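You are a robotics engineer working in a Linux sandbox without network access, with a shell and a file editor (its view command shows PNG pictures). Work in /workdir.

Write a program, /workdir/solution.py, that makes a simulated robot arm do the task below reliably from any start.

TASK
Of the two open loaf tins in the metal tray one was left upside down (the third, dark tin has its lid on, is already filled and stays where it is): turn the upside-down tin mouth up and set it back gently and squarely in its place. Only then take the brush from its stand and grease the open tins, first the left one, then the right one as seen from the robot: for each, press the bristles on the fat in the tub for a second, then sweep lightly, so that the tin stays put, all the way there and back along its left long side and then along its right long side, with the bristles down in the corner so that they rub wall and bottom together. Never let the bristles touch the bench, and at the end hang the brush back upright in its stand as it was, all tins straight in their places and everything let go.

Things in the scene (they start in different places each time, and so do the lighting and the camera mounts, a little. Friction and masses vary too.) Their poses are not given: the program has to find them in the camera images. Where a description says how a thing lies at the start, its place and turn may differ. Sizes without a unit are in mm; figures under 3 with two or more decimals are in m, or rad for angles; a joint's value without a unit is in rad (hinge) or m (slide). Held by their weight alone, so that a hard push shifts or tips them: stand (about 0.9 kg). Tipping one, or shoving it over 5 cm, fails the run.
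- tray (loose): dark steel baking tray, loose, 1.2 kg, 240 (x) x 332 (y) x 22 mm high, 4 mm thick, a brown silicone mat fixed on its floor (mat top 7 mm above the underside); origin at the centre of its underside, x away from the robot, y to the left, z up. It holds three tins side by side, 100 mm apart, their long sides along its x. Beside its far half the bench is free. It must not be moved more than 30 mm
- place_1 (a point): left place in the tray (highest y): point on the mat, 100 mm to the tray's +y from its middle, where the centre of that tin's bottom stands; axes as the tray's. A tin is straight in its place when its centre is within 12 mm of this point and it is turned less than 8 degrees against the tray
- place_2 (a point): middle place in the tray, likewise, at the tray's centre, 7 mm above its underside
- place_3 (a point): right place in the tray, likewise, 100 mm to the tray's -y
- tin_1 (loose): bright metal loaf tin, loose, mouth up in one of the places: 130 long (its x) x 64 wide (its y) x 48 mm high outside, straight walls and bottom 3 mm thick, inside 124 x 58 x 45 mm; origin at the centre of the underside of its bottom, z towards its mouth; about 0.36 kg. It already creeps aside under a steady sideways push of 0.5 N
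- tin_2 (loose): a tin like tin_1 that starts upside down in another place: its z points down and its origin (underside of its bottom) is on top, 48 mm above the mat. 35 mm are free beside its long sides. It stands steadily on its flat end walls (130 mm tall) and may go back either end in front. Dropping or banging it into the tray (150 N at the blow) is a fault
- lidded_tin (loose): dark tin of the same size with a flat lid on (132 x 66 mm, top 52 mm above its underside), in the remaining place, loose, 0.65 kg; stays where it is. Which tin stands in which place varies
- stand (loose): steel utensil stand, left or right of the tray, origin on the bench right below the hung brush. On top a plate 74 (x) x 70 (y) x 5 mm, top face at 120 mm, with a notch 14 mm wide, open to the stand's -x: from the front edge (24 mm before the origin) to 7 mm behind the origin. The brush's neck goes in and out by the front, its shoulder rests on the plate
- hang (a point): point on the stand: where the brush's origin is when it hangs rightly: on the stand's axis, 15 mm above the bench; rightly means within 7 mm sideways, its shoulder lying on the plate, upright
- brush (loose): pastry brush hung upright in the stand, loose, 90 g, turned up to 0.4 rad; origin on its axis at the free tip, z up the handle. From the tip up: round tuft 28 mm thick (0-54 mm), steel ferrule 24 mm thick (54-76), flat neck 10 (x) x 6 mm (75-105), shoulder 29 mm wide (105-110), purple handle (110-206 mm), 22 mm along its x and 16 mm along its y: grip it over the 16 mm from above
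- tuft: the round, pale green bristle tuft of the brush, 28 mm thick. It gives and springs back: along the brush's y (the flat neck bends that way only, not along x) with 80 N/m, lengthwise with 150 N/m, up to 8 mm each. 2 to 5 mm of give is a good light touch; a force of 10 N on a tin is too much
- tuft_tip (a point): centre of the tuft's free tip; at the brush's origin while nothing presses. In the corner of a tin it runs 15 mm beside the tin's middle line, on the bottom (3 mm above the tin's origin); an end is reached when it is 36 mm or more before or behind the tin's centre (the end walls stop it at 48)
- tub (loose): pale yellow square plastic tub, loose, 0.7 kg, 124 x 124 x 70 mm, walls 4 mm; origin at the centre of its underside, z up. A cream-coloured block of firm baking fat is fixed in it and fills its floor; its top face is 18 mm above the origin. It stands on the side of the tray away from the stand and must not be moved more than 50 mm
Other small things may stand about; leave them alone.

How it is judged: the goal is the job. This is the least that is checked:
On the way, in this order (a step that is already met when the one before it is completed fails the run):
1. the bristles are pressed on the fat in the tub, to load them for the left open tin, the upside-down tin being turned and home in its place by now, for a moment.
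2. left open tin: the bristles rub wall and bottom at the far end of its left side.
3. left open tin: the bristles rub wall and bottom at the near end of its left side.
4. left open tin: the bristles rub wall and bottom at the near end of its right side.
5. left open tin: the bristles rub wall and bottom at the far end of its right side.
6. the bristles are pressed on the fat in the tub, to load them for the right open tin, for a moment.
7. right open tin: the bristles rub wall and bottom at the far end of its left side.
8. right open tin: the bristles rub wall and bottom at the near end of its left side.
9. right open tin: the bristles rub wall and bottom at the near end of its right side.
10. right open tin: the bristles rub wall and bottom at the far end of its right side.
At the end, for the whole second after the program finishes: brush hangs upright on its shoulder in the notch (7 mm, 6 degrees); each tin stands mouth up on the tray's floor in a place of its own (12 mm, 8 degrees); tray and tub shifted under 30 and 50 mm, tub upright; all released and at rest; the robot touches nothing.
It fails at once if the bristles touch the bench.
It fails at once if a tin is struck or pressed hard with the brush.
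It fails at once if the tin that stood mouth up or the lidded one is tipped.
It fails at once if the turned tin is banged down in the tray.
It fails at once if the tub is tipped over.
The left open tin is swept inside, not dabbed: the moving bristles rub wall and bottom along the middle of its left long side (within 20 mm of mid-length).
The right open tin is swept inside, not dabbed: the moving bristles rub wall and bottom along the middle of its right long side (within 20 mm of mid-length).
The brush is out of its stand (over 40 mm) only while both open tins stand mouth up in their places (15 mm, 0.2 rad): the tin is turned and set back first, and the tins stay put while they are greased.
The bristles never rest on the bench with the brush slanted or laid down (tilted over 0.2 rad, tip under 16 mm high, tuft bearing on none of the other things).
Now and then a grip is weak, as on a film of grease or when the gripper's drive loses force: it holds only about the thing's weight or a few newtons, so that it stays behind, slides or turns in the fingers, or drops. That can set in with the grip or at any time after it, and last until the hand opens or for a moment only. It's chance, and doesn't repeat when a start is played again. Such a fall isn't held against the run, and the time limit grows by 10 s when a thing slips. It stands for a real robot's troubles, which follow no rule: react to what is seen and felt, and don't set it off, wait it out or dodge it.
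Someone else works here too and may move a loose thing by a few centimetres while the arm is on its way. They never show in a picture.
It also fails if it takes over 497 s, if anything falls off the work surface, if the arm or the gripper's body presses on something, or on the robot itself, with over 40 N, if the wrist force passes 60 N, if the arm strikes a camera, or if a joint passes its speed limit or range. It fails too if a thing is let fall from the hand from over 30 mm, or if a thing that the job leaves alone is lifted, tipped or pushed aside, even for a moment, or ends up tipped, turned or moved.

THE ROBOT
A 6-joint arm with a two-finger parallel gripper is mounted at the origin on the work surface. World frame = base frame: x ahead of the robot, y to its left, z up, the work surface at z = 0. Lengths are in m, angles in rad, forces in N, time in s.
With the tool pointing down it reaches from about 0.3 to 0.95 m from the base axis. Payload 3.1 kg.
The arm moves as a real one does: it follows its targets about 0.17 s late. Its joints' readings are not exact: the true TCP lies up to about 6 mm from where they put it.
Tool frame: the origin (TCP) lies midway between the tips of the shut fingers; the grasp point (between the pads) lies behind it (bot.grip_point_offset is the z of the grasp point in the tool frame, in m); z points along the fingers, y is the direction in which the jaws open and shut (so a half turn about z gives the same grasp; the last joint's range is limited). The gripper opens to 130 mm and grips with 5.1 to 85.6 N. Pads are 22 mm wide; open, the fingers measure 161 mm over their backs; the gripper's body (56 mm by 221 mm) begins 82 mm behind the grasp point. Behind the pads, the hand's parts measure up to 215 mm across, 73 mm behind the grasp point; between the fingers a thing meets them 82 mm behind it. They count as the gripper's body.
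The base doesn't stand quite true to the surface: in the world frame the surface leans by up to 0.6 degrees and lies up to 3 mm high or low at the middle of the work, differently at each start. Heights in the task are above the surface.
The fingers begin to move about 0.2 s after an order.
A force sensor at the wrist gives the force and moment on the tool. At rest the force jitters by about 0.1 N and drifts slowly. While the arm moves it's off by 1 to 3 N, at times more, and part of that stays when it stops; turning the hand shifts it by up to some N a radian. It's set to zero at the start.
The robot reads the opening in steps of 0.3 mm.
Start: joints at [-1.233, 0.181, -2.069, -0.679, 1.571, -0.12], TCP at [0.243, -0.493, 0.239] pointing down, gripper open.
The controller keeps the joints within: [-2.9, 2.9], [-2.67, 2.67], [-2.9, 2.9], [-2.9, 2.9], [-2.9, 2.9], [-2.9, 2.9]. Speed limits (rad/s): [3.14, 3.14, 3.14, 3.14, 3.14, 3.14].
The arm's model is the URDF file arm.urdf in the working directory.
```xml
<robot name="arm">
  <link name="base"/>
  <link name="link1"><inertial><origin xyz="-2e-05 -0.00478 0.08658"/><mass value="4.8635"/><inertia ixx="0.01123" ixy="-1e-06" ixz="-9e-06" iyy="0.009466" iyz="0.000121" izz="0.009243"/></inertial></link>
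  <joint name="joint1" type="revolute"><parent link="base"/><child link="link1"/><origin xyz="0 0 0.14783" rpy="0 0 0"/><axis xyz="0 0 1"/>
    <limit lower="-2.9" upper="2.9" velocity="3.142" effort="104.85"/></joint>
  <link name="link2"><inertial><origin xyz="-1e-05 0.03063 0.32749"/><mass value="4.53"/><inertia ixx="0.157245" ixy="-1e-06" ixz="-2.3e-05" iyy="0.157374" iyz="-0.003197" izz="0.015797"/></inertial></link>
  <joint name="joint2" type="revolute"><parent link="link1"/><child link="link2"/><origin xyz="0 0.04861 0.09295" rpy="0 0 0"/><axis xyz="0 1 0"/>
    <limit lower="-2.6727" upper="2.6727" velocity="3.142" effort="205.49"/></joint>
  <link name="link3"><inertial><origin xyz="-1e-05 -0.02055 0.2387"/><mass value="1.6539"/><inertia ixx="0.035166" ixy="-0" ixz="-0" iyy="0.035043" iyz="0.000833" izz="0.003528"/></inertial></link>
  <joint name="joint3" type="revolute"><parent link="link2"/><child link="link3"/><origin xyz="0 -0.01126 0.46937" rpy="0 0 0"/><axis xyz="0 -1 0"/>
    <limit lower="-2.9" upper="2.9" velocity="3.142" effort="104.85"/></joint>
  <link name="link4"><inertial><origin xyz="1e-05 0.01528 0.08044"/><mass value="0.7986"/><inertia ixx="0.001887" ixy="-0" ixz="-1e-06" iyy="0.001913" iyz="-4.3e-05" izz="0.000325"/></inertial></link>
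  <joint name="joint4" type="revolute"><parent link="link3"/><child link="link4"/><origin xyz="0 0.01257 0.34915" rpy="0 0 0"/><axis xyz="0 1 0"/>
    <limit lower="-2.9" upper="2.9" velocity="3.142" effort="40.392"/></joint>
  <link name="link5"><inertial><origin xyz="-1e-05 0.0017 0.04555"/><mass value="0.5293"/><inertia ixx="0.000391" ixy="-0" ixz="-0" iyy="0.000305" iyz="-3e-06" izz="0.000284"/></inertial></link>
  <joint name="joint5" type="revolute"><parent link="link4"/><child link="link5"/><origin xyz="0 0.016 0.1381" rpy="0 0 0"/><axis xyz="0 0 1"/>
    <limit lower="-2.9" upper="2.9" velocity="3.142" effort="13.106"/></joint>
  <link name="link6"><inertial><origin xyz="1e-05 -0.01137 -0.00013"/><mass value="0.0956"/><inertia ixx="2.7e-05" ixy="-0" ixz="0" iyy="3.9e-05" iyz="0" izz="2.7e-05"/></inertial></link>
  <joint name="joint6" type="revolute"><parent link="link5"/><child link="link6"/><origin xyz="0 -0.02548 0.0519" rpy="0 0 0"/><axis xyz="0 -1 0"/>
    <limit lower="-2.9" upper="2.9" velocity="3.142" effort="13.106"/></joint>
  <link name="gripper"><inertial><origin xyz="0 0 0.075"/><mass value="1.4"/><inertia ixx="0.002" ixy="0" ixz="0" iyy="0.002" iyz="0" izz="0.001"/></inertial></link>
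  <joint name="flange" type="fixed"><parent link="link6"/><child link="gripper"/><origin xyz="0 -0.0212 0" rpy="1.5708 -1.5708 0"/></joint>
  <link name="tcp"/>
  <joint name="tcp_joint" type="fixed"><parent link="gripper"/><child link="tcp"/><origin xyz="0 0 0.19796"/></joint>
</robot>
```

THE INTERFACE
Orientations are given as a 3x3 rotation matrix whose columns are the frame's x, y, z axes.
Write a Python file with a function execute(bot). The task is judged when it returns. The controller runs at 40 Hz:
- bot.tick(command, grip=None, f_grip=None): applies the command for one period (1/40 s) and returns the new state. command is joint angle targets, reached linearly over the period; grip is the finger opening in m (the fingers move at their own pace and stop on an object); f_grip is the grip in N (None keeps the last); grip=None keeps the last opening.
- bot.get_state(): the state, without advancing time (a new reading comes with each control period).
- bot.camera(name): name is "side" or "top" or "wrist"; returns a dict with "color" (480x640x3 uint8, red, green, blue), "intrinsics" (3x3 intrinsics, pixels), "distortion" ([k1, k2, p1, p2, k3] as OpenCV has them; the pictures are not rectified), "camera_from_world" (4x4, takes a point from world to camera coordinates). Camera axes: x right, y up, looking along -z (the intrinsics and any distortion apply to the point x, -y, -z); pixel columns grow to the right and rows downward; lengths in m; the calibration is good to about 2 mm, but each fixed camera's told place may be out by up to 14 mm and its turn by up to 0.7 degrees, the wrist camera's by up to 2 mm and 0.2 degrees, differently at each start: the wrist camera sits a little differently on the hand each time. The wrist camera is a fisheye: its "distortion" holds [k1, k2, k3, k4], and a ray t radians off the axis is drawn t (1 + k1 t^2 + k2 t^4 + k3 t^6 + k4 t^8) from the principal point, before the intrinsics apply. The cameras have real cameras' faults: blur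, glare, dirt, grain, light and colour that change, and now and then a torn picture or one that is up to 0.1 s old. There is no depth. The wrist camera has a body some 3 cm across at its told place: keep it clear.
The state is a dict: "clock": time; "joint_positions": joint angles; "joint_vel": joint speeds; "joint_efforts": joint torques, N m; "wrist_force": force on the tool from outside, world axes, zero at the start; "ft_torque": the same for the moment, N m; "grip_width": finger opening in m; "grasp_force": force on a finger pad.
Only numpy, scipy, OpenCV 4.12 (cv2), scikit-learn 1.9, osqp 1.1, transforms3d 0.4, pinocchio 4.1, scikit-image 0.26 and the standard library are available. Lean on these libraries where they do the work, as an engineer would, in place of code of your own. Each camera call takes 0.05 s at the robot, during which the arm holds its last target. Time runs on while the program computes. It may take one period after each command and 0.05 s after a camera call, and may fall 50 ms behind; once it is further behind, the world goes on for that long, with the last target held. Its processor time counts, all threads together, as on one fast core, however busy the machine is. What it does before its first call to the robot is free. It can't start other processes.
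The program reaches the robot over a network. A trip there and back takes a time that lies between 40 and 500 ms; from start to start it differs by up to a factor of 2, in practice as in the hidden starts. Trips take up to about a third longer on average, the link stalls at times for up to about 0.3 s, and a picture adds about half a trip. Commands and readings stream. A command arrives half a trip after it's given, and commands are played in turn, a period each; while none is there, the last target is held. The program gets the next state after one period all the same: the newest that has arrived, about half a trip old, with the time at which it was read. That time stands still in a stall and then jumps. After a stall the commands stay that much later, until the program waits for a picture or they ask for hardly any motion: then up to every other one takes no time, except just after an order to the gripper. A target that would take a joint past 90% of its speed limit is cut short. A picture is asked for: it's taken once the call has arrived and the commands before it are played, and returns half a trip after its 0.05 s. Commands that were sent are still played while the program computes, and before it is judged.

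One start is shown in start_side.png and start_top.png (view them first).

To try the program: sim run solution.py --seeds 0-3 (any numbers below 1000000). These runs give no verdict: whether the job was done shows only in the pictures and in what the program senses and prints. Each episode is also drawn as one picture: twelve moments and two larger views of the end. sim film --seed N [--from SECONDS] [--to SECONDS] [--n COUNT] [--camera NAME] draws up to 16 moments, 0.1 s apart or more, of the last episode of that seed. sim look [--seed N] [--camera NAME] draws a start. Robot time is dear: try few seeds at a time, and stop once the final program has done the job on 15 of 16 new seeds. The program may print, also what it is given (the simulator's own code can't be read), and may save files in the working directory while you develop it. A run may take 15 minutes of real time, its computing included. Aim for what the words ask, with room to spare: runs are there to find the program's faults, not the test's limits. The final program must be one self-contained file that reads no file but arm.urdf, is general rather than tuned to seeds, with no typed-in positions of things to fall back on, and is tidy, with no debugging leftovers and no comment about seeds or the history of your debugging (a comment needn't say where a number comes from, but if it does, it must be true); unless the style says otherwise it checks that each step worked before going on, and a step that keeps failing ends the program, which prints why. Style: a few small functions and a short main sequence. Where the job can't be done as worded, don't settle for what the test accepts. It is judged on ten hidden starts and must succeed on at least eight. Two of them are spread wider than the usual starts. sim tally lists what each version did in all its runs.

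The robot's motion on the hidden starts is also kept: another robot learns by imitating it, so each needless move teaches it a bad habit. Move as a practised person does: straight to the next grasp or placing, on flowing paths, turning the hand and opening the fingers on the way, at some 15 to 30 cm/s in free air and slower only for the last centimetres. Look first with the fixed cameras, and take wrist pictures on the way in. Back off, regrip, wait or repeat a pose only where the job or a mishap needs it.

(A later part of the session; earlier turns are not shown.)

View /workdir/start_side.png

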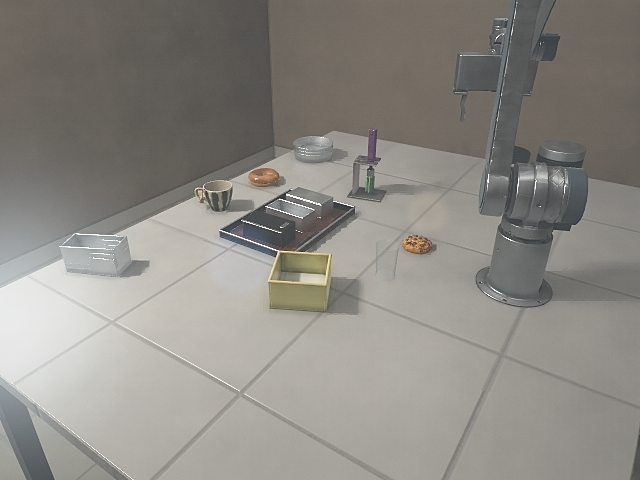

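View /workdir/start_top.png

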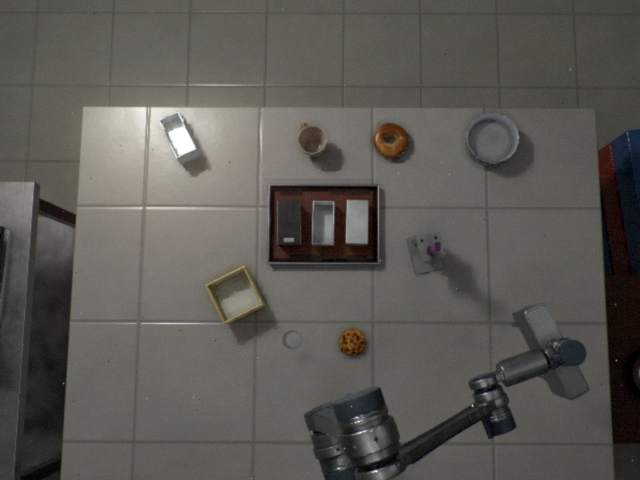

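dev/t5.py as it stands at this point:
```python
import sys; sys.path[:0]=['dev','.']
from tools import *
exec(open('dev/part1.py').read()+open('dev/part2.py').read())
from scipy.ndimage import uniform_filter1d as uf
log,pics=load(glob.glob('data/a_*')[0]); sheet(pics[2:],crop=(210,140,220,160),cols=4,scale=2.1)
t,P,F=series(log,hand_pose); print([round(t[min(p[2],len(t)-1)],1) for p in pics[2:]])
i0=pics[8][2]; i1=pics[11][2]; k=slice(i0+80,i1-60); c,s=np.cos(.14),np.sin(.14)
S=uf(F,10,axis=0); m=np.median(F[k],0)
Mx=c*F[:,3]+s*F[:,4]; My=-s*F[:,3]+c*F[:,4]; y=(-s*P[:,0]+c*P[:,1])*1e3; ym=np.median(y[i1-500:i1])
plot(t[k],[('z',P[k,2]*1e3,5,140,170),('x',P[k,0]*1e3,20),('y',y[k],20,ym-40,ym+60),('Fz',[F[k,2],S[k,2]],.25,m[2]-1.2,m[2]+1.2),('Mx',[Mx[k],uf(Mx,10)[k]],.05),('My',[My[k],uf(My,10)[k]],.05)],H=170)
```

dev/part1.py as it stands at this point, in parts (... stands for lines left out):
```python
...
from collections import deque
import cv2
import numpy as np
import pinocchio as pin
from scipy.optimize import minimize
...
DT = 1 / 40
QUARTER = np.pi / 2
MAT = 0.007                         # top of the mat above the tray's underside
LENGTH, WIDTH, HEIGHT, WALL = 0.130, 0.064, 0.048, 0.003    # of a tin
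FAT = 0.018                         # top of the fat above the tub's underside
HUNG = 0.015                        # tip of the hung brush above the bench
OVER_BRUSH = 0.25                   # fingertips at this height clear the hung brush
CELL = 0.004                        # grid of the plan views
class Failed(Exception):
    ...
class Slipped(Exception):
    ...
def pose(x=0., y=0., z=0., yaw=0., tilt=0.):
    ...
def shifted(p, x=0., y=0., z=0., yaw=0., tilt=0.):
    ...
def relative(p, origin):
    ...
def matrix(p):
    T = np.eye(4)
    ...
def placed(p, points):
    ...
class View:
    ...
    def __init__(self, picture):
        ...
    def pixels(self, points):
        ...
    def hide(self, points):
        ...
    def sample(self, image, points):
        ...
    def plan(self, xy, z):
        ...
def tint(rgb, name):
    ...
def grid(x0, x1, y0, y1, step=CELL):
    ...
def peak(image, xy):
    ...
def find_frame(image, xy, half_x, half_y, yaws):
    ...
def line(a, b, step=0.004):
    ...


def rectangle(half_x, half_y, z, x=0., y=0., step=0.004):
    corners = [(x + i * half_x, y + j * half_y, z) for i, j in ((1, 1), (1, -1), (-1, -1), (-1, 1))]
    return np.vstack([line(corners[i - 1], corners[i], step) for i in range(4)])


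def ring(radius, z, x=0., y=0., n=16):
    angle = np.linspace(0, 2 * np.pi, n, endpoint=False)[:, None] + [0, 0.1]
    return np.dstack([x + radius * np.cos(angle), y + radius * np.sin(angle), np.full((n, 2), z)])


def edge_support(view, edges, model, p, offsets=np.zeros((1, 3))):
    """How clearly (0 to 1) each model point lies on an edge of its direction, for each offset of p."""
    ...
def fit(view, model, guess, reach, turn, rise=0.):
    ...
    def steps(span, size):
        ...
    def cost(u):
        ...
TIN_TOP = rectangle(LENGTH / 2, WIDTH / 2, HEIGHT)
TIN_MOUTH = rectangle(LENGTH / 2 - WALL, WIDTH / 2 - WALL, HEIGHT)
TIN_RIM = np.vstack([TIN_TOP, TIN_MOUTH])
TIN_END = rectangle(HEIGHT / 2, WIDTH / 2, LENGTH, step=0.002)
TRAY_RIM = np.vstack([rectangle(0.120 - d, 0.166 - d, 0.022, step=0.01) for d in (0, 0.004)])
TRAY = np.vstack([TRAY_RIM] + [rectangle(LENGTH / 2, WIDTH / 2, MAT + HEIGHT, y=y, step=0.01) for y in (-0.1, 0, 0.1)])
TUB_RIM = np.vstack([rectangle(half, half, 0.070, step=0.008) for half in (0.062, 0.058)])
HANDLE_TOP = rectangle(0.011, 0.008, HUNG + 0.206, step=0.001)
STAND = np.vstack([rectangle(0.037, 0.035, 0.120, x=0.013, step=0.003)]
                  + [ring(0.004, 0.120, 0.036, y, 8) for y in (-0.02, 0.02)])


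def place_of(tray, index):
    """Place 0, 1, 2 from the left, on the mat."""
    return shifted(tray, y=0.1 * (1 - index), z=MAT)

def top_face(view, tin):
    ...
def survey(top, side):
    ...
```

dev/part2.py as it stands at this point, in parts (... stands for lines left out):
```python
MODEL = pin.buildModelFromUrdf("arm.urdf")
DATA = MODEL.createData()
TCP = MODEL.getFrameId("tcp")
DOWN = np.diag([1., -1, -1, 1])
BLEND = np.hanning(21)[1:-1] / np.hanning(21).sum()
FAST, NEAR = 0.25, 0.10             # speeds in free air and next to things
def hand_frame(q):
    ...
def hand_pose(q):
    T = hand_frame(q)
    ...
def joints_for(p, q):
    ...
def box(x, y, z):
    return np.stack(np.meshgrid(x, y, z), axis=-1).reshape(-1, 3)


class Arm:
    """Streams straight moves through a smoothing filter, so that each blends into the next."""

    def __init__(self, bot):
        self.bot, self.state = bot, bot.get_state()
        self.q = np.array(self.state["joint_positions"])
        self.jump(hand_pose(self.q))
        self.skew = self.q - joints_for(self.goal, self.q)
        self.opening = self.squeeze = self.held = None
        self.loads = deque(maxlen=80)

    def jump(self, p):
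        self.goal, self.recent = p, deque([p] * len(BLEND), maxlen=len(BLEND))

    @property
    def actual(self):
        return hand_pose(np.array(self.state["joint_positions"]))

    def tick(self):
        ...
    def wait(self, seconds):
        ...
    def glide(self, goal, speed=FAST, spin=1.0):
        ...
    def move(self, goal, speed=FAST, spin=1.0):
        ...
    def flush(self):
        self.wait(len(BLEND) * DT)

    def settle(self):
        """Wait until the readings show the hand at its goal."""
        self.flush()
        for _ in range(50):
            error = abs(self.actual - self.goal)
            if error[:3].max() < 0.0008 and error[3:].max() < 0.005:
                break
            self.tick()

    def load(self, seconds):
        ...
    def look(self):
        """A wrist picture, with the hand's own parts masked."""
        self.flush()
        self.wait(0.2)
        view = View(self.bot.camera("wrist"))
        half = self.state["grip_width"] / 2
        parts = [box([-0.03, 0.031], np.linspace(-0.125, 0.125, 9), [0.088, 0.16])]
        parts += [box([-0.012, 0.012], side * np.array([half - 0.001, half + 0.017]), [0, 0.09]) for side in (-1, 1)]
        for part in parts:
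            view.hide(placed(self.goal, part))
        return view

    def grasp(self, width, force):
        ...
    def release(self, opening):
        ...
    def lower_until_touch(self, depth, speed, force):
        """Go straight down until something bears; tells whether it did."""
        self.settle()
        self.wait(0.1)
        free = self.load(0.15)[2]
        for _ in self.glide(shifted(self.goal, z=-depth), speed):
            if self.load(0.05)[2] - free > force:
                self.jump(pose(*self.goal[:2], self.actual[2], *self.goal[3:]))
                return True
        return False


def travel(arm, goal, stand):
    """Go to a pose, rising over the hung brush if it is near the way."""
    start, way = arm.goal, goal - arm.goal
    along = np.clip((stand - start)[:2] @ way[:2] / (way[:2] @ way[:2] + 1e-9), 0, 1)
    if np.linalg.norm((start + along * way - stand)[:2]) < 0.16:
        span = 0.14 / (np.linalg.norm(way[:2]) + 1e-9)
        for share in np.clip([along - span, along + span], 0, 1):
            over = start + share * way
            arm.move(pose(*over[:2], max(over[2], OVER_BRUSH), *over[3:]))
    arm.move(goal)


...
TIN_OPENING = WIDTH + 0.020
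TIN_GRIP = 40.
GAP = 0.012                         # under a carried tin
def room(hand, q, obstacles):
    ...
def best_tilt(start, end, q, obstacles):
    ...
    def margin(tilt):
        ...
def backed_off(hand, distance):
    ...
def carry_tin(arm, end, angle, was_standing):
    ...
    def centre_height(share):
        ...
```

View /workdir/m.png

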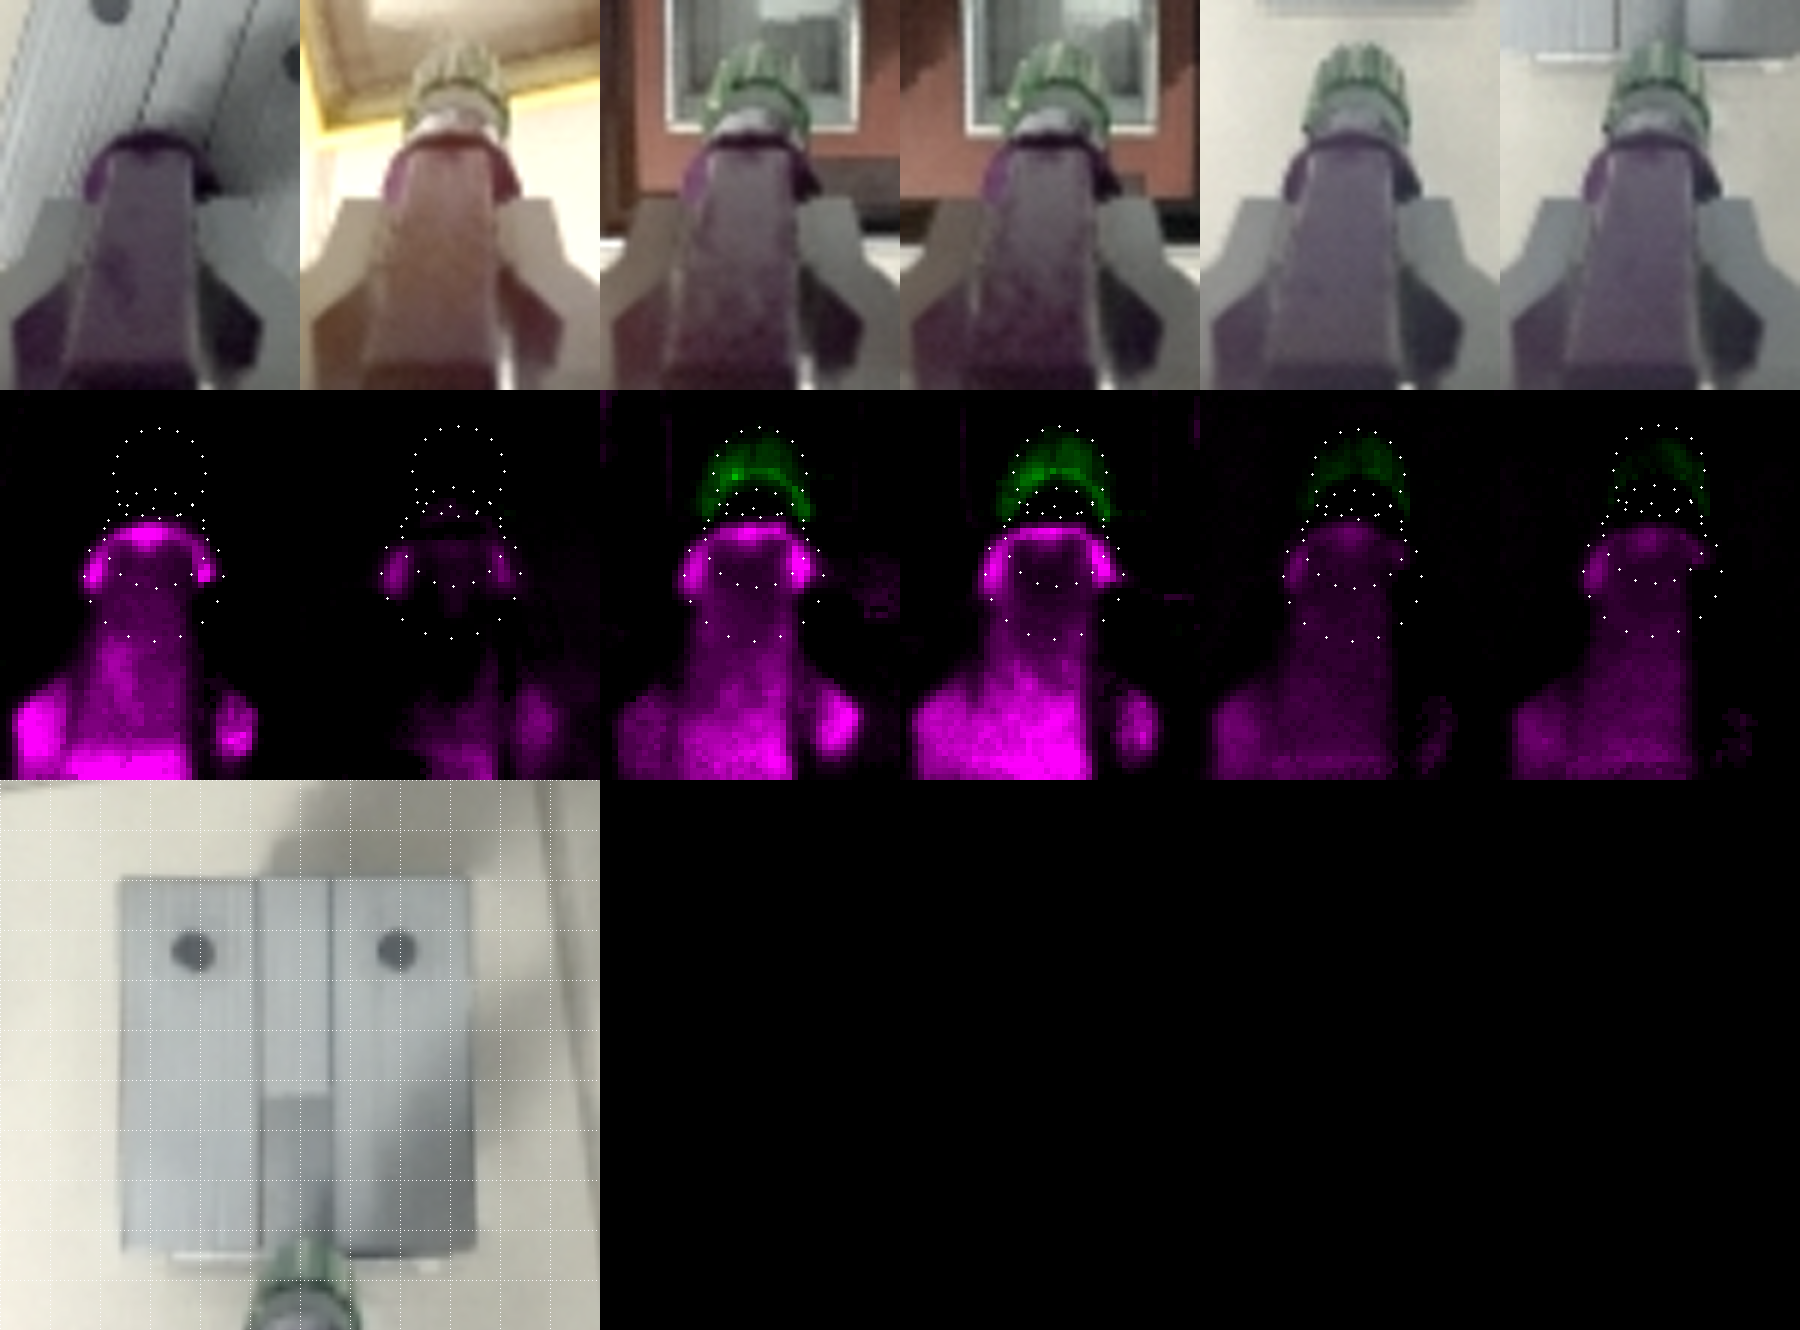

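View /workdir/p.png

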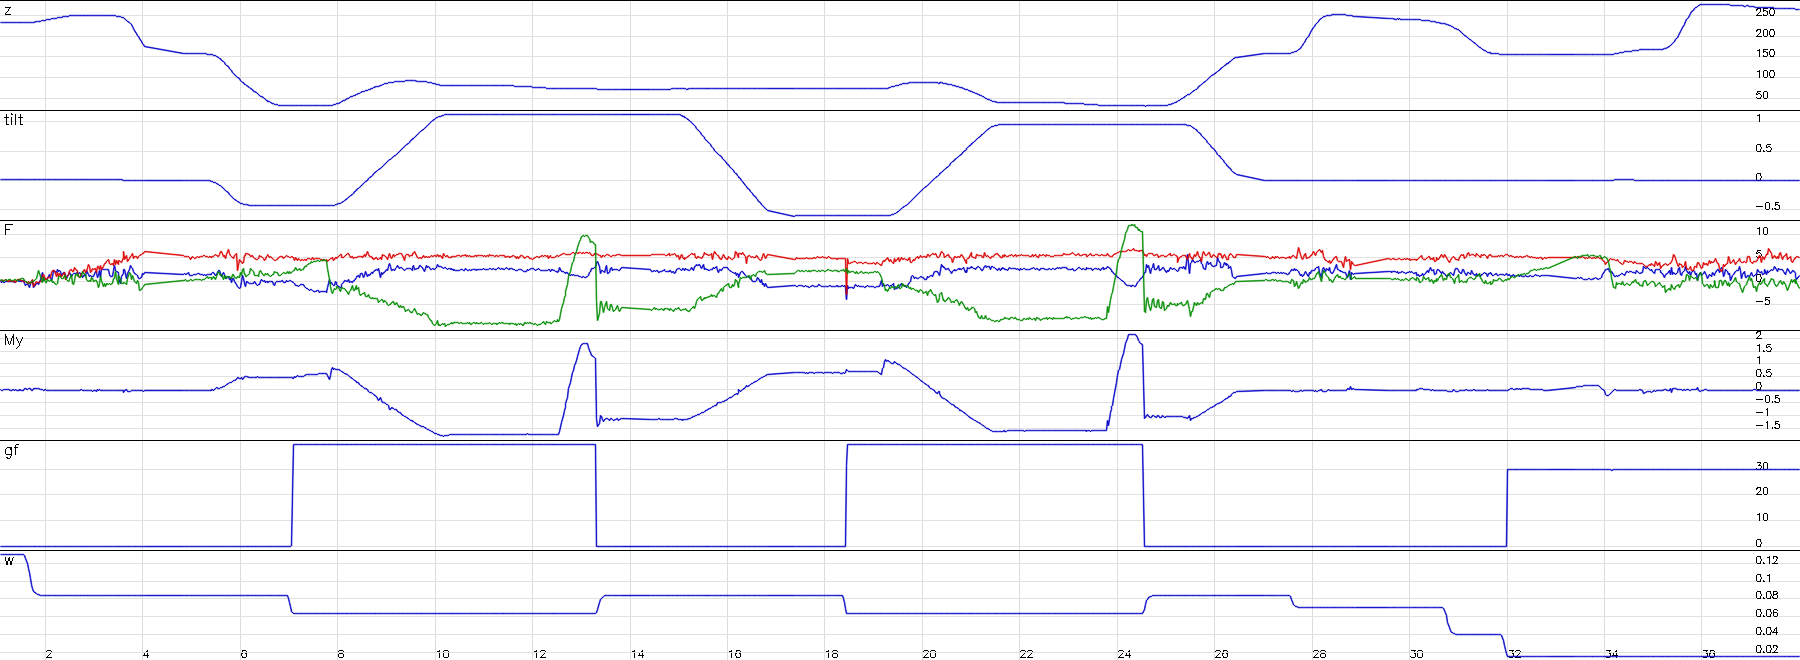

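```bash
cd /workdir; python3 - <<'E'
p=open('dev/part1.py').read()
p=p.replace('''STAND = np.vstack([rectangle(0.037, 0.035, 0.120, x=0.013, step=0.003)]
                  + [ring(0.004, 0.120, 0.036, y, 8) for y in (-0.02, 0.02)])''','''STAND = np.vstack([rectangle(0.037, 0.035, 0.120, x=0.013, step=0.003)]             # plate,
                  + [ring(0.004, 0.120, 0.036, y, 10) for y in (-0.02, 0.02)]       # screws, seams
                  + [line((0.016, y, 0.120), (0.050, y, 0.120)) for y in (-0.0085, -0.0055, 0.0055, 0.0085)])
SHOULDER = ring(0.0145, 0.1075, n=24, half_angle=1.7)
TUFT = np.vstack([ring(0.013, 0.003, n=10, half_angle=1.2), ring(0.012, 0.054, n=10, half_angle=1.2)]
                 + [line((0.003, y, 0.008), (0.003, y, 0.054), 0.006) for y in (-0.014, 0.014)])''')
p=p.replace('''def ring(radius, z, x=0., y=0., n=16):
    angle = np.linspace(0, 2 * np.pi, n, endpoint=False)[:, None] + [0, 0.1]''','''def ring(radius, z, x=0., y=0., n=16, half_angle=np.pi):
    angle = half_angle * ((2 * np.arange(n)[:, None] + 1) / n - 1) + [0, 0.02]''')
open('dev/part1.py','w').write(p)
p=open('dev/part2.py').read()
p=p[:p.index('def travel')]
p=p.replace('''        self.wait(len(BLEND) * DT)
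''','''        while self.recent[0] is not self.goal:
            self.tick()
''').replace("[-0.03, 0.031], np.linspace(-0.125, 0.125, 9), [0.088, 0.16]","[-0.03, 0.0225], np.linspace(-0.125, 0.125, 9), [0.0935, 0.16]")
p=p.replace('''        self.flush()
        self.wait(0.2)
        view =''','''        self.flush()
        self.wait(0.25)
        view =''')
p=p.replace("self.actual[2], *self.goal[3:]","self.actual[2] + 0.0004, *self.goal[3:]")
p+='''def sight(arm, name, find):
    """Take wrist pictures until find(view) gives a pose with enough support."""
    for _ in range(3):
        view = arm.look()
        found, support = find(view)
        print(f'{arm.state["clock"]:.1f}', name, found, round(support, 2))
        if support > 0.3:
            return view, found
    raise Failed(f"cannot make out the {name}")


def travel(arm, goal, scene):
    """Go to a pose, rising over the hung brush and bowing out round the base if they are near the way."""
    start, way = arm.goal, goal - arm.goal
    length = np.linalg.norm(way[:2]) + 1e-9

    def nearest(xy):
        share = np.clip((xy - start[:2]) @ way[:2] / length ** 2, 0, 1)
        return share, start + share * way

    share, point = nearest(scene.stand[:2])
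    if not arm.held and np.linalg.norm((point - scene.stand)[:2]) < 0.15:
        for s in np.clip([share - 0.13 / length, share + 0.13 / length], 0, 1):
            over = start + s * way
            if over[2] < OVER_BRUSH:
                arm.move(pose(*over[:2], OVER_BRUSH, *over[3:]))
    else:
        share, point = nearest(np.zeros(2))
        if 0.2 < share < 0.8 and np.hypot(*point[:2]) < 0.35:
            arm.move(pose(*point[:2] * 0.35 / np.hypot(*point[:2]), *point[2:]))
    arm.move(goal)


class Scene:
    """Where things were last seen. Tins are numbered by place, from the left."""

    def __init__(self, bot):
        for _ in range(3):
            top, side = View(bot.camera("top")), View(bot.camera("side"))
            self.tray, self.tub, self.stand = survey(top, side)
            self.tins = [fit(top, TIN_TOP, place_of(self.tray, i), 0.015, 0.1)[0] for i in range(3)]
            brightness, unevenness = np.transpose([top_face(top, tin) for tin in self.tins])
            self.open = [i for i in range(3) if i != brightness.argmin()]
            self.upside_down, upright = sorted(self.open, key=lambda i: unevenness[i])
            if unevenness[upright] > 1.5 * unevenness[self.upside_down]:
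                break
        else:
            raise Failed("cannot tell which tin is upside down")
        self.hung = None            # the brush as it was found, relative to the stand
        print(self.tray, self.tub, self.stand, self.open, self.upside_down)

    def obstacles(self):
        """Cylinders (pose, radius, height) round the stand's plate, the brush and the tub."""
        return [(shifted(self.stand, x=0.013), 0.05, 0.122), (self.stand, 0.018, 0.222), (self.tub, 0.085, 0.072)]

    def straight(self, index):
        off = relative(self.tins[index], place_of(self.tray, index))
        return np.hypot(*off[:2]) < 0.008 and abs(off[3]) < 0.08


# ---------------------------------------------------------------- turning the tin

TIN_OPENING = WIDTH + 0.020
TIN_GRIP = 28.
GAP = 0.012                         # under a carried tin


def room(hand, q, obstacles):
    """The least margin, weighted to about m, that the arm has at this pose."""
    q = joints_for(hand, q)
    if q is None:
        return -1.
    wrist = np.array([DATA.oMi[i].translation for i in (4, 5, 6)])
    body = placed(hand, box([-0.028, 0.028], [-0.11, -0.055, 0, 0.055, 0.11], [0.09, 0.12, 0.15, 0.19]))
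    camera = placed(hand, np.array([0.066, 0, 0.179]))
    points = np.vstack([wrist, camera, body])
    radii = np.r_[0.06, 0.04, 0.05, 0.02, np.zeros(len(body))]
    margins = [0.1 * (2.85 - abs(q).max()), 0.1 * (-q[2] - 0.3),
               0.3 * (wrist[:, 2].min() - 0.12), 0.5 * (camera[2] - 0.05)]
    for p, radius, height in obstacles:
        beside = np.linalg.norm(points[:, :2] - p[:2], axis=1) - radius
        margins.append((np.maximum(beside, points[:, 2] - height) - radii).min())
    return min(margins)


def best_tilt(arm, scene, start, end):
    """Margin and tilt of the roomiest quarter swing of the hand between two grasp points."""
    def margin(tilt):
        ends = (shifted(start, tilt=tilt), shifted(end, tilt=tilt + QUARTER))
        return min(0.025, *(room(p, arm.q, scene.obstacles()) for p in ends)) - 0.002 * abs(tilt + QUARTER / 2)
    return max((margin(tilt), tilt) for tilt in np.radians(np.arange(-55, -9, 5)))


def backed_off(hand, distance):
    return hand + pose(*matrix(hand)[:3, 2] * distance)


def reach_for(arm, hand, distance):
    arm.move(backed_off(hand, distance))
    arm.move(hand, NEAR)


def carry_tin(arm, end, pitch_from, pitch_to):
    """Grip the tin at its centre, pitch it just above the mat, and set it down at end."""
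    def centre_height(share):
        pitch = pitch_from + share * (pitch_to - pitch_from)
        return LENGTH / 2 * abs(np.sin(pitch)) + HEIGHT / 2 * abs(np.cos(pitch))

    if not arm.grasp(WIDTH, TIN_GRIP):
        raise Slipped("the fingers did not shut on it")
    start = arm.goal
    end = pose(*end[:4], start[4] + pitch_to - pitch_from)
    arm.move(shifted(start, z=GAP), NEAR)
    for share in np.linspace(0, 1, 11)[1:]:
        arc = centre_height(share) - (1 - share) * centre_height(0) - share * centre_height(1)
        arm.move(shifted(start + share * (end - start), z=arc + GAP + 0.006 * np.sin(np.pi * share)), NEAR, 0.9)
    arm.move(shifted(end, z=0.006), NEAR)
    lowest = end[2] - centre_height(1) + HEIGHT / 2 - 0.008
    if not (arm.lower_until_touch(0.014, 0.005, 2.) or arm.lower_until_touch(arm.goal[2] - lowest, 0.01, 2.)):
        raise Slipped("it did not meet the mat")
    print('set down', (arm.goal - end)[2].round(4))
    if abs(arm.goal[2] - end[2]) > 0.009:
        raise Slipped("it met the mat at the wrong height")
    arm.release(TIN_OPENING)


def inspect_tin(arm, scene, index):
    """Look down on a tin; tells whether it is "up", "down" or "on end"."""
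    arm.opening = TIN_OPENING
    travel(arm, shifted(place_of(scene.tray, index), x=-0.06, z=0.16), scene)
    view, tray = sight(arm, "tray", lambda view: fit(view, TRAY, scene.tray, 0.07, 0.2, 0.006))
    scene.tray, place = tray, place_of(tray, index)
    for i in scene.open:
        scene.tins[i] = fit(view, TIN_TOP, place_of(tray, i), 0.015, 0.15)[0]
    (lying, fits_lying), (on_end, fits_on_end) = (fit(view, model, place, 0.06, 0.3) for model in (TIN_TOP, TIN_END))
    print('  tin', relative(lying, place), round(fits_lying, 2), round(fits_on_end, 2), top_face(view, lying))
    if max(fits_lying, fits_on_end) < 0.35:
        raise Failed("cannot make out how the tin lies")
    if fits_on_end > fits_lying:
        scene.tins[index] = on_end
        return "on end"
    if top_face(view, lying)[1] < 0.08:
        scene.tins[index] = lying
        return "down"
    scene.tins[index] = fit(view, TIN_RIM, lying, 0.004, 0.03)[0]
    return "up"


def stand_on_end(arm, scene, index):
    """First quarter turn, then swing the open hand back over the tin for the second."""
    home = place_of(scene.tray, index)
    start, end = shifted(scene.tins[index], z=HEIGHT / 2), shifted(home, z=HEIGHT / 2)
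    plans = []
    for x in (-0.05, -0.025, 0, 0.025, 0.05):
        spot = shifted(home, x=x, z=LENGTH / 2)
        first, second = best_tilt(arm, scene, start, spot), best_tilt(arm, scene, spot, end)
        plans.append((first[0] + second[0] - 0.01 * abs(x), x, first[1], second[1], first[0], second[0]))
    _, x, first, second, *m = max(plans)
    print('  plan', x, np.degrees([first, second]), np.array(m))
    spot = shifted(home, x=x)
    reach_for(arm, shifted(start, tilt=first), 0.07)
    carry_tin(arm, shifted(spot, z=LENGTH / 2), 0, QUARTER)
    arm.move(pose(*arm.goal[:4], second), spin=1.1)
    seen, support = fit(arm.look(), TIN_END, spot, 0.015, 0.1)
    print('  on end', relative(seen, spot), round(support, 2))
    if support < 0.35 or np.linalg.norm((seen - spot)[:2]) > 0.007:
        raise Slipped("it does not stand where it was put")


def put_right(arm, scene, index):
    """Bring an open tin mouth up and straight into its place, from however it lies."""
    for _ in range(6):
        attitude = inspect_tin(arm, scene, index)
        if attitude == "up" and scene.straight(index):
            return
        tin, home = scene.tins[index], shifted(place_of(scene.tray, index), z=HEIGHT / 2)
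        try:
            if attitude == "up":
                reach_for(arm, shifted(tin, z=HEIGHT / 2), 0.07)
                carry_tin(arm, home, 0, 0)
            else:
                if attitude == "down":
                    stand_on_end(arm, scene, index)
                else:
                    centre = shifted(tin, z=LENGTH / 2)
                    reach_for(arm, shifted(centre, tilt=best_tilt(arm, scene, centre, home)[1]), 0.10)
                carry_tin(arm, home, QUARTER, 2 * QUARTER)
            arm.move(backed_off(arm.goal, 0.05), 0.15)
        except Slipped as why:
            print(f"tin: {why}; looking again")
            arm.stop()
            arm.release(TIN_OPENING)
            arm.move(pose(*arm.goal[:2], home[2] + 0.135, *arm.goal[3:]), 0.15)
    raise Failed("the tin will not stay mouth up in its place")


# ---------------------------------------------------------------- the brush

REACH = 0.140                       # from the fingertips to the tip of the held brush
BRUSH_GRIP = 30.
LIFT = 0.012                        # of the shoulder over the plate, on the way in and out
LEVER = 0.32                        # from the force sensor to where the tuft rubs
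SIDE_STIFFNESS = 80.
GIVE = 0.0035
CORNER, STROKE = 0.015, 0.043       # the tip's run in a tin, from the tin's centre
OVER_STAND, OVER_TUB = 0.135, 0.095


class Brush:
    """The held brush: how it sits in the fingers, as the wrist camera sees it."""

    def __init__(self, arm):
        self.arm = arm
        self.slide = self.pitch = self.longer = 0.
        self.rest = np.zeros(6)
        view = arm.look()
        offsets = box(*[np.arange(-0.005, 0.0051, 0.00025)] * 2, [0])
        support = edge_support(view, view.edges, SHOULDER - [0, 0, REACH], arm.goal, offsets @ matrix(arm.goal)[:3, :3].T)
        self.offset = offsets[support.mean(axis=1).argmax()]
        print('  in hand', self.offset, support.mean(axis=1).max().round(2))

    def measure(self, view, model, pitches):
        """Slide along the handle and pitch about the pads that best explain the picture."""
        hand, pads = self.arm.goal, -self.arm.bot.grip_point_offset
        slides = np.arange(-0.03, 0.06, 0.001)
        support = []
        for pitch in pitches:
            p = pose(*placed(hand, self.offset + [0, 0, pads]), hand[3], hand[4] + pitch)
            down = np.outer(-slides, matrix(p)[:3, 2])
            support.append(edge_support(view, view.edges, model - [0, 0, REACH + pads], p, down).mean(axis=1))
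        support = np.array(support)
        i, j = np.unravel_index(support.argmax(), support.shape)
        print('  held', round(slides[j], 3), round(pitches[i], 3), support.max().round(2))
        return slides[j], pitches[i]

    def check(self, view):
        self.measure(view, np.vstack([SHOULDER, TUFT]), np.arange(-0.3, 0.3, 0.01))

    def hand_for(self, tip):
        return shifted(tip, *-self.offset[:2], REACH + self.longer)

    def move(self, tip, speed=FAST):
        self.arm.move(self.hand_for(tip), speed)

    def tip(self):
        """Where the readings put the unbent tuft's tip."""
        return shifted(self.arm.actual, *self.offset[:2], -REACH - self.longer)

    def tare(self):
        self.arm.wait(0.2)
        self.rest = self.arm.load(0.2)

    def rub(self, seconds):
        """Level force on the tuft, along the brush's x and y, from the moment at the wrist."""
        mx, my, _ = (self.arm.load(seconds) - self.rest)[3:] @ matrix(self.arm.goal)[:3, :3]
        return np.array([-my, mx]) / LEVER


def touch_down(brush, surface):
    """Slant down until the tuft drags; returns the surface's pose as felt, under the tuft."""
    arm = brush.arm
    start = shifted(surface, z=0.009)
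    brush.move(shifted(start, z=0.015), 0.15)
    brush.move(start, 0.04)
    dragging = []
    for _ in arm.glide(brush.hand_for(shifted(surface, x=-0.04, z=-0.011)), 0.012):
        tip = brush.tip()
        dragging = dragging + [tip[2]] if brush.rub(2 * DT)[0] > 0.05 and tip[2] < start[2] + 0.001 else []
        if len(dragging) == 7:
            arm.stop()
            error = dragging[0] + 0.0014 - surface[2]
            brush.longer += error
            print('  touch', round(error, 4))
            return pose(*shifted(arm.goal, *brush.offset[:2])[:2], *surface[2:])
    raise Slipped("the bristles met nothing")


def look_down(brush, scene, name, tip, find):
    """Carry the brush to a place, find a thing from there and make sure of the grip."""
    travel(brush.arm, brush.hand_for(tip), scene)
    view, found = sight(brush.arm, name, find)
    brush.check(view)
    return found


def find_tub(brush, scene):
    tip = shifted(pose(*scene.tub[:2], scene.tray[2], scene.tray[3]), x=-0.04, z=max(OVER_TUB, brush.tip()[2]))
    scene.tub = look_down(brush, scene, "tub", tip, lambda view: fit(view, TUB_RIM, scene.tub, 0.07, 0.8, 0.005))


def load_brush(brush, scene):
    fat = shifted(pose(*scene.tub[:3], scene.tray[3]), x=0.015, z=FAT)
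    brush.tare()
    brush.move(shifted(fat, x=-0.015, z=0.07))
    felt = touch_down(brush, fat)
    brush.move(shifted(felt, z=-0.0045), 0.01)
    brush.arm.flush()
    brush.arm.wait(1.2)
    brush.move(shifted(felt, z=OVER_TUB - FAT), 0.2)


def sweep_side(brush, bottom, side):
    """From the near corner to the far one and back, keeping the tuft's give against the wall."""
    arm, wall = brush.arm, CORNER

    def at(x):
        return shifted(bottom, x=x, y=side * (wall + GIVE), z=-GIVE)

    def feel(seconds):
        give = -side * brush.rub(seconds)[1] / SIDE_STIFFNESS
        return give, np.clip(side * relative(brush.tip(), bottom)[1] - give, CORNER - 0.005, CORNER + 0.005)

    for _ in range(3):
        brush.move(at(-STROKE), 0.05)
        arm.settle()
        arm.wait(0.1)
        give, wall = feel(0.1)
        if abs(give - GIVE) < 0.0012:
            break
    gives = []
    for end in (STROKE, -STROKE):
        for x in np.r_[np.linspace(-end, end, 56), np.full(12, end)]:
            give, felt = feel(2 * DT)
            wall += 0.04 * (felt - wall)
            gives.append(give)
            arm.goal = brush.hand_for(at(x))
            arm.tick()
    print('  side', side, round(wall, 4), np.percentile(gives, [5, 50, 95]))
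    if np.percentile(gives, 10) < 0.001:
        raise Slipped("the bristles lost the wall")


def grease(brush, scene, index):
    tin = scene.tins[index]
    tin = scene.tins[index] = look_down(brush, scene, "tin", shifted(tin, x=-0.045, z=OVER_TUB - MAT),
                                        lambda view: fit(view, TIN_RIM, tin, 0.03, 0.15))
    bottom = shifted(tin, z=WALL)
    brush.tare()
    brush.move(shifted(bottom, x=-0.015, z=0.06))
    touch_down(brush, bottom)
    for side in (1, -1):
        sweep_side(brush, bottom, side)
    brush.move(shifted(bottom, x=-STROKE + 0.008, y=-0.008, z=0.008), 0.06)
    brush.move(shifted(bottom, x=-STROKE + 0.008, y=-0.005, z=0.075), 0.2)


def find_brush(arm, scene):
    """Look down on the stand; returns the pose of the brush hanging in it."""
    def find(view):
        xy = grid(-0.09, 0.09, -0.09, 0.09, 0.002) + scene.stand[:2]
        purple = cv2.GaussianBlur(tint(view.plan(xy, scene.stand[2] + 0.22), "purple"), (0, 0), 3)
        return fit(view, HANDLE_TOP, pose(*peak(purple, xy)[1:], *scene.stand[2:]), 0.008, 0.9)

    travel(arm, shifted(scene.stand, x=-0.06, z=OVER_BRUSH), scene)
    view, handle = sight(arm, "brush", find)
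    scene.stand, support = fit(view, STAND, pose(*handle[:3]), 0.008, 0.8)
    print('  stand', scene.stand, round(support, 2))
    return handle


def take_brush(arm, scene):
    arm.opening = 0.06
    for _ in range(3):
        handle = find_brush(arm, scene)
        if scene.hung is None:
            scene.hung = relative(handle, scene.stand)
        hand = shifted(handle, z=HUNG + REACH)
        arm.move(shifted(hand, z=0.08), 0.15)
        arm.move(hand, NEAR)
        if arm.grasp(0.016, BRUSH_GRIP):
            brush = Brush(arm)
            brush.move(shifted(scene.stand, z=HUNG + LIFT), 0.05)
            if brush.measure(arm.look(), SHOULDER, [0.])[0] < LIFT / 2:
                brush.move(shifted(scene.stand, x=-0.05, z=HUNG + LIFT), NEAR)
                brush.move(shifted(scene.stand, x=-0.06, z=OVER_STAND))
                return brush
            arm.move(hand, 0.03)
            arm.flush()
        print("brush: it did not come with the hand; gripping again")
        arm.release(0.06)
        arm.move(shifted(hand, z=0.08))
    raise Failed("cannot lift the brush")


def find_stand(brush, scene):
    over = shifted(scene.stand, x=-0.06, z=OVER_STAND)
    brush.move(pose(*brush.tip()[:2], over[2], brush.tip()[3])) if False else None
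    scene.stand = look_down(brush, scene, "stand", over, lambda view: fit(view, STAND, scene.stand, 0.06, 0.4))


def hang_brush(brush, scene):
    arm, stand = brush.arm, scene.stand
    brush.longer = 0.
    brush.move(shifted(stand, x=-0.06, z=OVER_STAND - 0.03))
    brush.move(shifted(stand, x=-0.055, z=HUNG + LIFT), 0.2)
    brush.move(shifted(stand, x=-0.035, z=HUNG + LIFT), 0.06)
    brush.move(shifted(stand, z=HUNG + LIFT), 0.05)
    brush.move(shifted(stand, z=HUNG + 0.003, yaw=scene.hung[3]), 0.03)
    print('  hang', arm.lower_until_touch(0.012, 0.005, 1.5), brush.tip()[2] - stand[2] - HUNG)
    arm.release(0.05)
    arm.move(shifted(arm.goal, z=0.085), 0.15)


def execute(bot):
    np.set_printoptions(precision=4, suppress=True)
    scene, arm = Scene(bot), Arm(bot)
    seen = scene.tray
    put_right(arm, scene, scene.upside_down)
    scene.tub, scene.stand = (p + pose(*(scene.tray - seen)[:3]) for p in (scene.tub, scene.stand))
    brush = take_brush(arm, scene)
    for index in scene.open:
        find_tub(brush, scene)
        load_brush(brush, scene)
        grease(brush, scene, index)
    arm.move(shifted(arm.goal, z=0.05))
    find_stand(brush, scene)
    hang_brush(brush, scene)
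    print(relative(find_brush(arm, scene), scene.stand), scene.hung)
    top = View(bot.camera('top'))
'''
p=p.replace('''    @property
    def actual''','''    def stop(self):
        self.jump(BLEND @ np.array(self.recent))

    @property
    def actual''')
open('dev/part2.py','w').write(p)
E
cat > mk.sh <<'E'
#!/bin/bash
# mk.sh TAG SEEDS [extra]
if [ -f dev/part1.py ]; then cat dev/part1.py dev/part2.py > try.py; else cp solution.py try.py; fi
(echo; echo "TAG='$1'"; [ -n "$3" ] && cat $3; cat dev/rec.py) >> try.py
sim run try.py --seeds $2 > log_$1.txt 2>&1
E
chmod +x mk.sh; time ./mk.sh b 2-5; cat log_b.txt
```

```text
seed 2: ran (105.6 s, 2.15 s of it while the program computed)
  peaks (forces smoothed over 0.04 s; joint_speed as a share of its limit): {'wrist_N': 13.33, 'joint_speed': 0.72}
  printed:
    [ 0.6852  0.0218  0.     -0.1374  0.    ] [ 0.5   -0.282  0.    -0.     0.   ] [0.508 0.37  0.    0.    0.   ] [1, 2] 2
    4.0 tray [ 0.6698  0.0156  0.0017 -0.1366  0.    ] 0.7
      tin [-0.     -0.001   0.     -0.0147  0.    ] 0.83 0.54 (np.float32(5.0256143), np.float64(0.01897555793510022))
      plan -0.025 [-25. -35.] [0.0132 0.0112]
    set down 0.0002
      on end [-0.0027 -0.0011  0.     -0.0096  0.    ] 0.75
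    set down 0.0032
    23.5 tray [ 0.6701  0.0153  0.0021 -0.1341  0.    ] 0.69
      tin [-0.     -0.0008  0.     -0.0023  0.    ] 0.81 0.54 (np.float32(4.702076), np.float64(0.09366642203957196))
    27.3 brush [ 0.4912  0.3617  0.0021 -0.2844  0.    ] 0.36
      stand [ 0.4922  0.3608  0.0021 -0.1037  0.    ] 0.47
      in hand [0.     0.0033 0.    ] 0.39
      held -0.007 0.0 0.29
    37.0 tub [ 0.4841 -0.2904  0.0016 -0.0818  0.    ] 0.55
      held 0.047 0.17 0.54
      touch -0.0033
    46.6 tin [ 0.6661  0.0161  0.0091 -0.1747  0.    ] 0.63
      held 0.051 0.18 0.25
      touch 0.0026
      side 1 0.0186 [0.0022 0.0031 0.0043]
      side -1 0.0115 [0.0028 0.0037 0.0047]
    65.8 tub [ 0.4843 -0.2899  0.0001 -0.063   0.    ] 0.54
      held 0.059 0.17 0.5
      touch -0.0005
    74.4 tin [ 0.6565 -0.0848  0.0091 -0.1313  0.    ] 0.65
      held 0.054 0.18 0.27
      touch -0.0003
      side 1 0.0188 [0.0034 0.0038 0.0042]
      side -1 0.0118 [0.0022 0.0032 0.0036]
    96.2 stand [ 0.4916  0.3602  0.0021 -0.0862  0.    ] 0.4
      held 0.048 0.17 0.43
      hang True 0.0001759031845872186
    103.1 brush [ 0.4919  0.3557  0.0021 -0.3227  0.    ] 0.39
      stand [ 0.491   0.3586  0.0021 -0.0708  0.    ] 0.45
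    [ 0.0011 -0.0028  0.     -0.252   0.    ] [-0.0011  0.0008  0.     -0.1807  0.    ]
    data/b_fea1201b.pk
seed 3: ran (81.81 s, 2.43 s of it while the program computed)
  peaks (forces smoothed over 0.04 s; joint_speed as a share of its limit): {'wrist_N': 11.87, 'joint_speed': 0.71}
  printed:
    [0.6486 0.0115 0.     0.0258 0.    ] [0.532 0.39  0.    0.2   0.   ] [ 0.392 -0.338  0.     0.     0.   ] [1, 2] 1
    4.3 tray [0.6512 0.0227 0.0016 0.0205 0.    ] 0.8
      tin [ 0.0015 -0.0017  0.      0.0093  0.    ] 0.87 0.53 (np.float32(5.0854044), np.float64(0.02201282687006778))
      plan 0 [-25. -35.] [0.0132 0.0111]
    set down -0.0007
      on end [ 0.0008 -0.0005  0.      0.0026  0.    ] 0.7
    set down 0.0002
    25.1 tray [0.6507 0.0231 0.0018 0.0223 0.    ] 0.81
      tin [ 0.0025 -0.0009  0.      0.0002  0.    ] 0.86 0.5 (np.float32(4.558905), np.float64(0.20289748856902845))
    29.0 brush [ 0.3896 -0.3281  0.0018 -0.1348  0.    ] 0.5
      stand [ 0.3913 -0.3291  0.0018 -0.3061  0.    ] 0.48
      in hand [ 0.002  -0.0002  0.    ] 0.7
      held -0.001 0.0 0.62
    38.9 tub [ 0.5379  0.4079 -0.0007  0.2257  0.    ] 0.62
      held 0.013 0.06 0.43
      touch 0.0084
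    46.5 tin [0.6544 0.0205 0.0088 0.029  0.    ] 0.7
      held 0.018 0.09 0.48
      touch -0.0039
      side 1 0.0162 [0.0029 0.0038 0.0045]
      side -1 0.0138 [0.0026 0.0037 0.0053]
    66.6 tub [ 0.5388  0.4081 -0.0023  0.2273  0.    ] 0.63
      held 0.027 0.11 0.45
      touch 0.0056
    74.8 tin [ 0.6504 -0.0788  0.0088  0.0034  0.    ] 0.69
      held 0.038 0.13 0.5
    Traceback (most recent call last):
      File "/workdir/try.py", line 825, in execute
        try: _execute(r)
             ~~~~~~~~^^^
      File "/workdir/try.py", line 800, in execute
        grease(brush, scene, index)
        ~~~~~~^^^^^^^^^^^^^^^^^^^^^
      File "/workdir/try.py", line 726, in grease
        touch_down(brush, bottom)
        ~~~~~~~~~~^^^^^^^^^^^^^^^
      File "/workdir/try.py", line 661, in touch_down
        raise Slipped("the bristles met nothing")
    program.Slipped: the bristles met nothing
    
    data/b_fea675c1.pk
seed 4: ran (106.58 s, 2.23 s of it while the program computed)
  peaks (forces smoothed over 0.04 s; joint_speed as a share of its limit): {'wrist_N': 20.16, 'joint_speed': 0.7}
  printed:
    [ 0.6502 -0.0728  0.     -0.1459  0.    ] [ 0.464  0.306  0.    -0.     0.   ] [ 0.572 -0.386  0.     0.     0.   ] [0, 2] 2
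    4.0 tray [ 0.6659 -0.0765  0.0014 -0.1348  0.    ] 0.79
      tin [-0.0011  0.001   0.     -0.0004  0.    ] 0.84 0.55 (np.float32(5.498925), np.float64(0.01953977738511065))
      plan -0.025 [-25. -35.] [0.0131 0.0111]
    set down 0.0031
      on end [ 0.007  -0.      0.      0.0057  0.    ] 0.75
    set down 0.0079
    24.3 tray [ 0.6655 -0.0771  0.0013 -0.136   0.    ] 0.79
      tin [0.0019 0.0005 0.     0.0031 0.    ] 0.82 0.55 (np.float32(5.4258847), np.float64(0.13239452468166843))
    27.4 brush [ 0.581  -0.3865  0.0013 -0.1225  0.    ] 0.6
      stand [ 0.5819 -0.386   0.0013  0.0987  0.    ] 0.46
      in hand [-0.001  -0.0005  0.    ] 0.73
      held -0.003 0.0 0.67
    38.0 tub [ 0.4751  0.3074 -0.      0.0208  0.    ] 0.56
      held 0.038 0.15 0.62
      touch 0.002
    47.0 tin [ 0.6842  0.0232  0.0083 -0.1552  0.    ] 0.67
      held 0.004 0.05 0.52
      touch 0.0033
      side 1 0.0147 [0.0028 0.0034 0.0045]
      side -1 0.0157 [0.003  0.0037 0.0051]
    65.3 tub [ 0.4756  0.3066 -0.0003  0.0257  0.    ] 0.56
      held 0.046 0.15 0.62
      touch -0.0028
    75.8 tin [ 0.658  -0.1759  0.0083 -0.1448  0.    ] 0.65
      held 0.0 0.04 0.51
      touch -0.0017
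      side 1 0.0145 [0.0026 0.0036 0.0047]
      side -1 0.0158 [0.0029 0.0036 0.0042]
    96.0 stand [ 0.5811 -0.3874  0.0013  0.1301  0.    ] 0.5
      held -0.003 -0.01 0.72
      hang True 0.00023892597149134144
    103.6 brush [ 0.5831 -0.3883  0.0013 -0.1009  0.    ] 0.66
      stand [ 0.5812 -0.3866  0.0013  0.1085  0.    ] 0.46
    [ 0.0016 -0.0019  0.     -0.2095  0.    ] [-0.0009 -0.0004  0.     -0.2212  0.    ]
    data/b_fea7d062.pk
seed 5: ran (47.78 s, 1.81 s of it while the program computed)
  peaks (forces smoothed over 0.04 s; joint_speed as a share of its limit): {'wrist_N': 17.75, 'joint_speed': 0.82}
  printed:
    [ 0.5436 -0.0692  0.     -0.0762  0.    ] [ 0.448 -0.414  0.    -0.2    0.   ] [0.376 0.342 0.    0.    0.   ] [0, 1] 0
    4.3 tray [ 0.5517 -0.0723  0.0004 -0.0635  0.    ] 0.78
      tin [-0.0026  0.0001  0.     -0.0246  0.    ] 0.86 0.56 (np.float32(4.916849), np.float64(0.02359841361983282))
      plan 0 [-25. -35.] [0.0128 0.0108]
    set down -0.0016
      on end [ 0.0039 -0.0018  0.     -0.0061  0.    ] 0.69
    set down 0.0019
    25.8 tray [ 0.5539 -0.073  -0.0004 -0.0737  0.    ] 0.79
      tin [ 0.0022 -0.0006  0.      0.0052  0.    ] 0.83 0.59 (np.float32(4.525893), np.float64(0.17265195345483797))
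    29.4 brush [ 0.3756  0.3403 -0.0004 -0.3128  0.    ] 0.72
      stand [ 0.3757  0.3407 -0.0004  0.0313  0.    ] 0.45
      in hand [-0.001  -0.0005  0.    ] 0.56
      held -0.007 0.0 0.39
    40.1 tub [ 0.4573 -0.4275  0.0009 -0.1874  0.    ] 0.6
      held 0.045 0.2 0.52
    Traceback (most recent call last):
      File "/workdir/try.py", line 825, in execute
        try: _execute(r)
             ~~~~~~~~^^^
      File "/workdir/try.py", line 799, in execute
        load_brush(brush, scene)
        ~~~~~~~~~~^^^^^^^^^^^^^^
      File "/workdir/try.py", line 681, in load_brush
        felt = touch_down(brush, fat)
      File "/workdir/try.py", line 661, in touch_down
        raise Slipped("the bristles met nothing")
    program.Slipped: the bristles met nothing
    
    data/b_feaa03fb.pk
seed 2 drawn, picture: /workdir/pics/film_6_2.png
seed 3 drawn, picture: /workdir/pics/film_6_3.png
seed 4 drawn, picture: /workdir/pics/film_6_4.png
seed 5 drawn, picture: /workdir/pics/film_6_5.png
4 run

real	1m57.308s
user	0m0.041s
sys	0m0.006s
```

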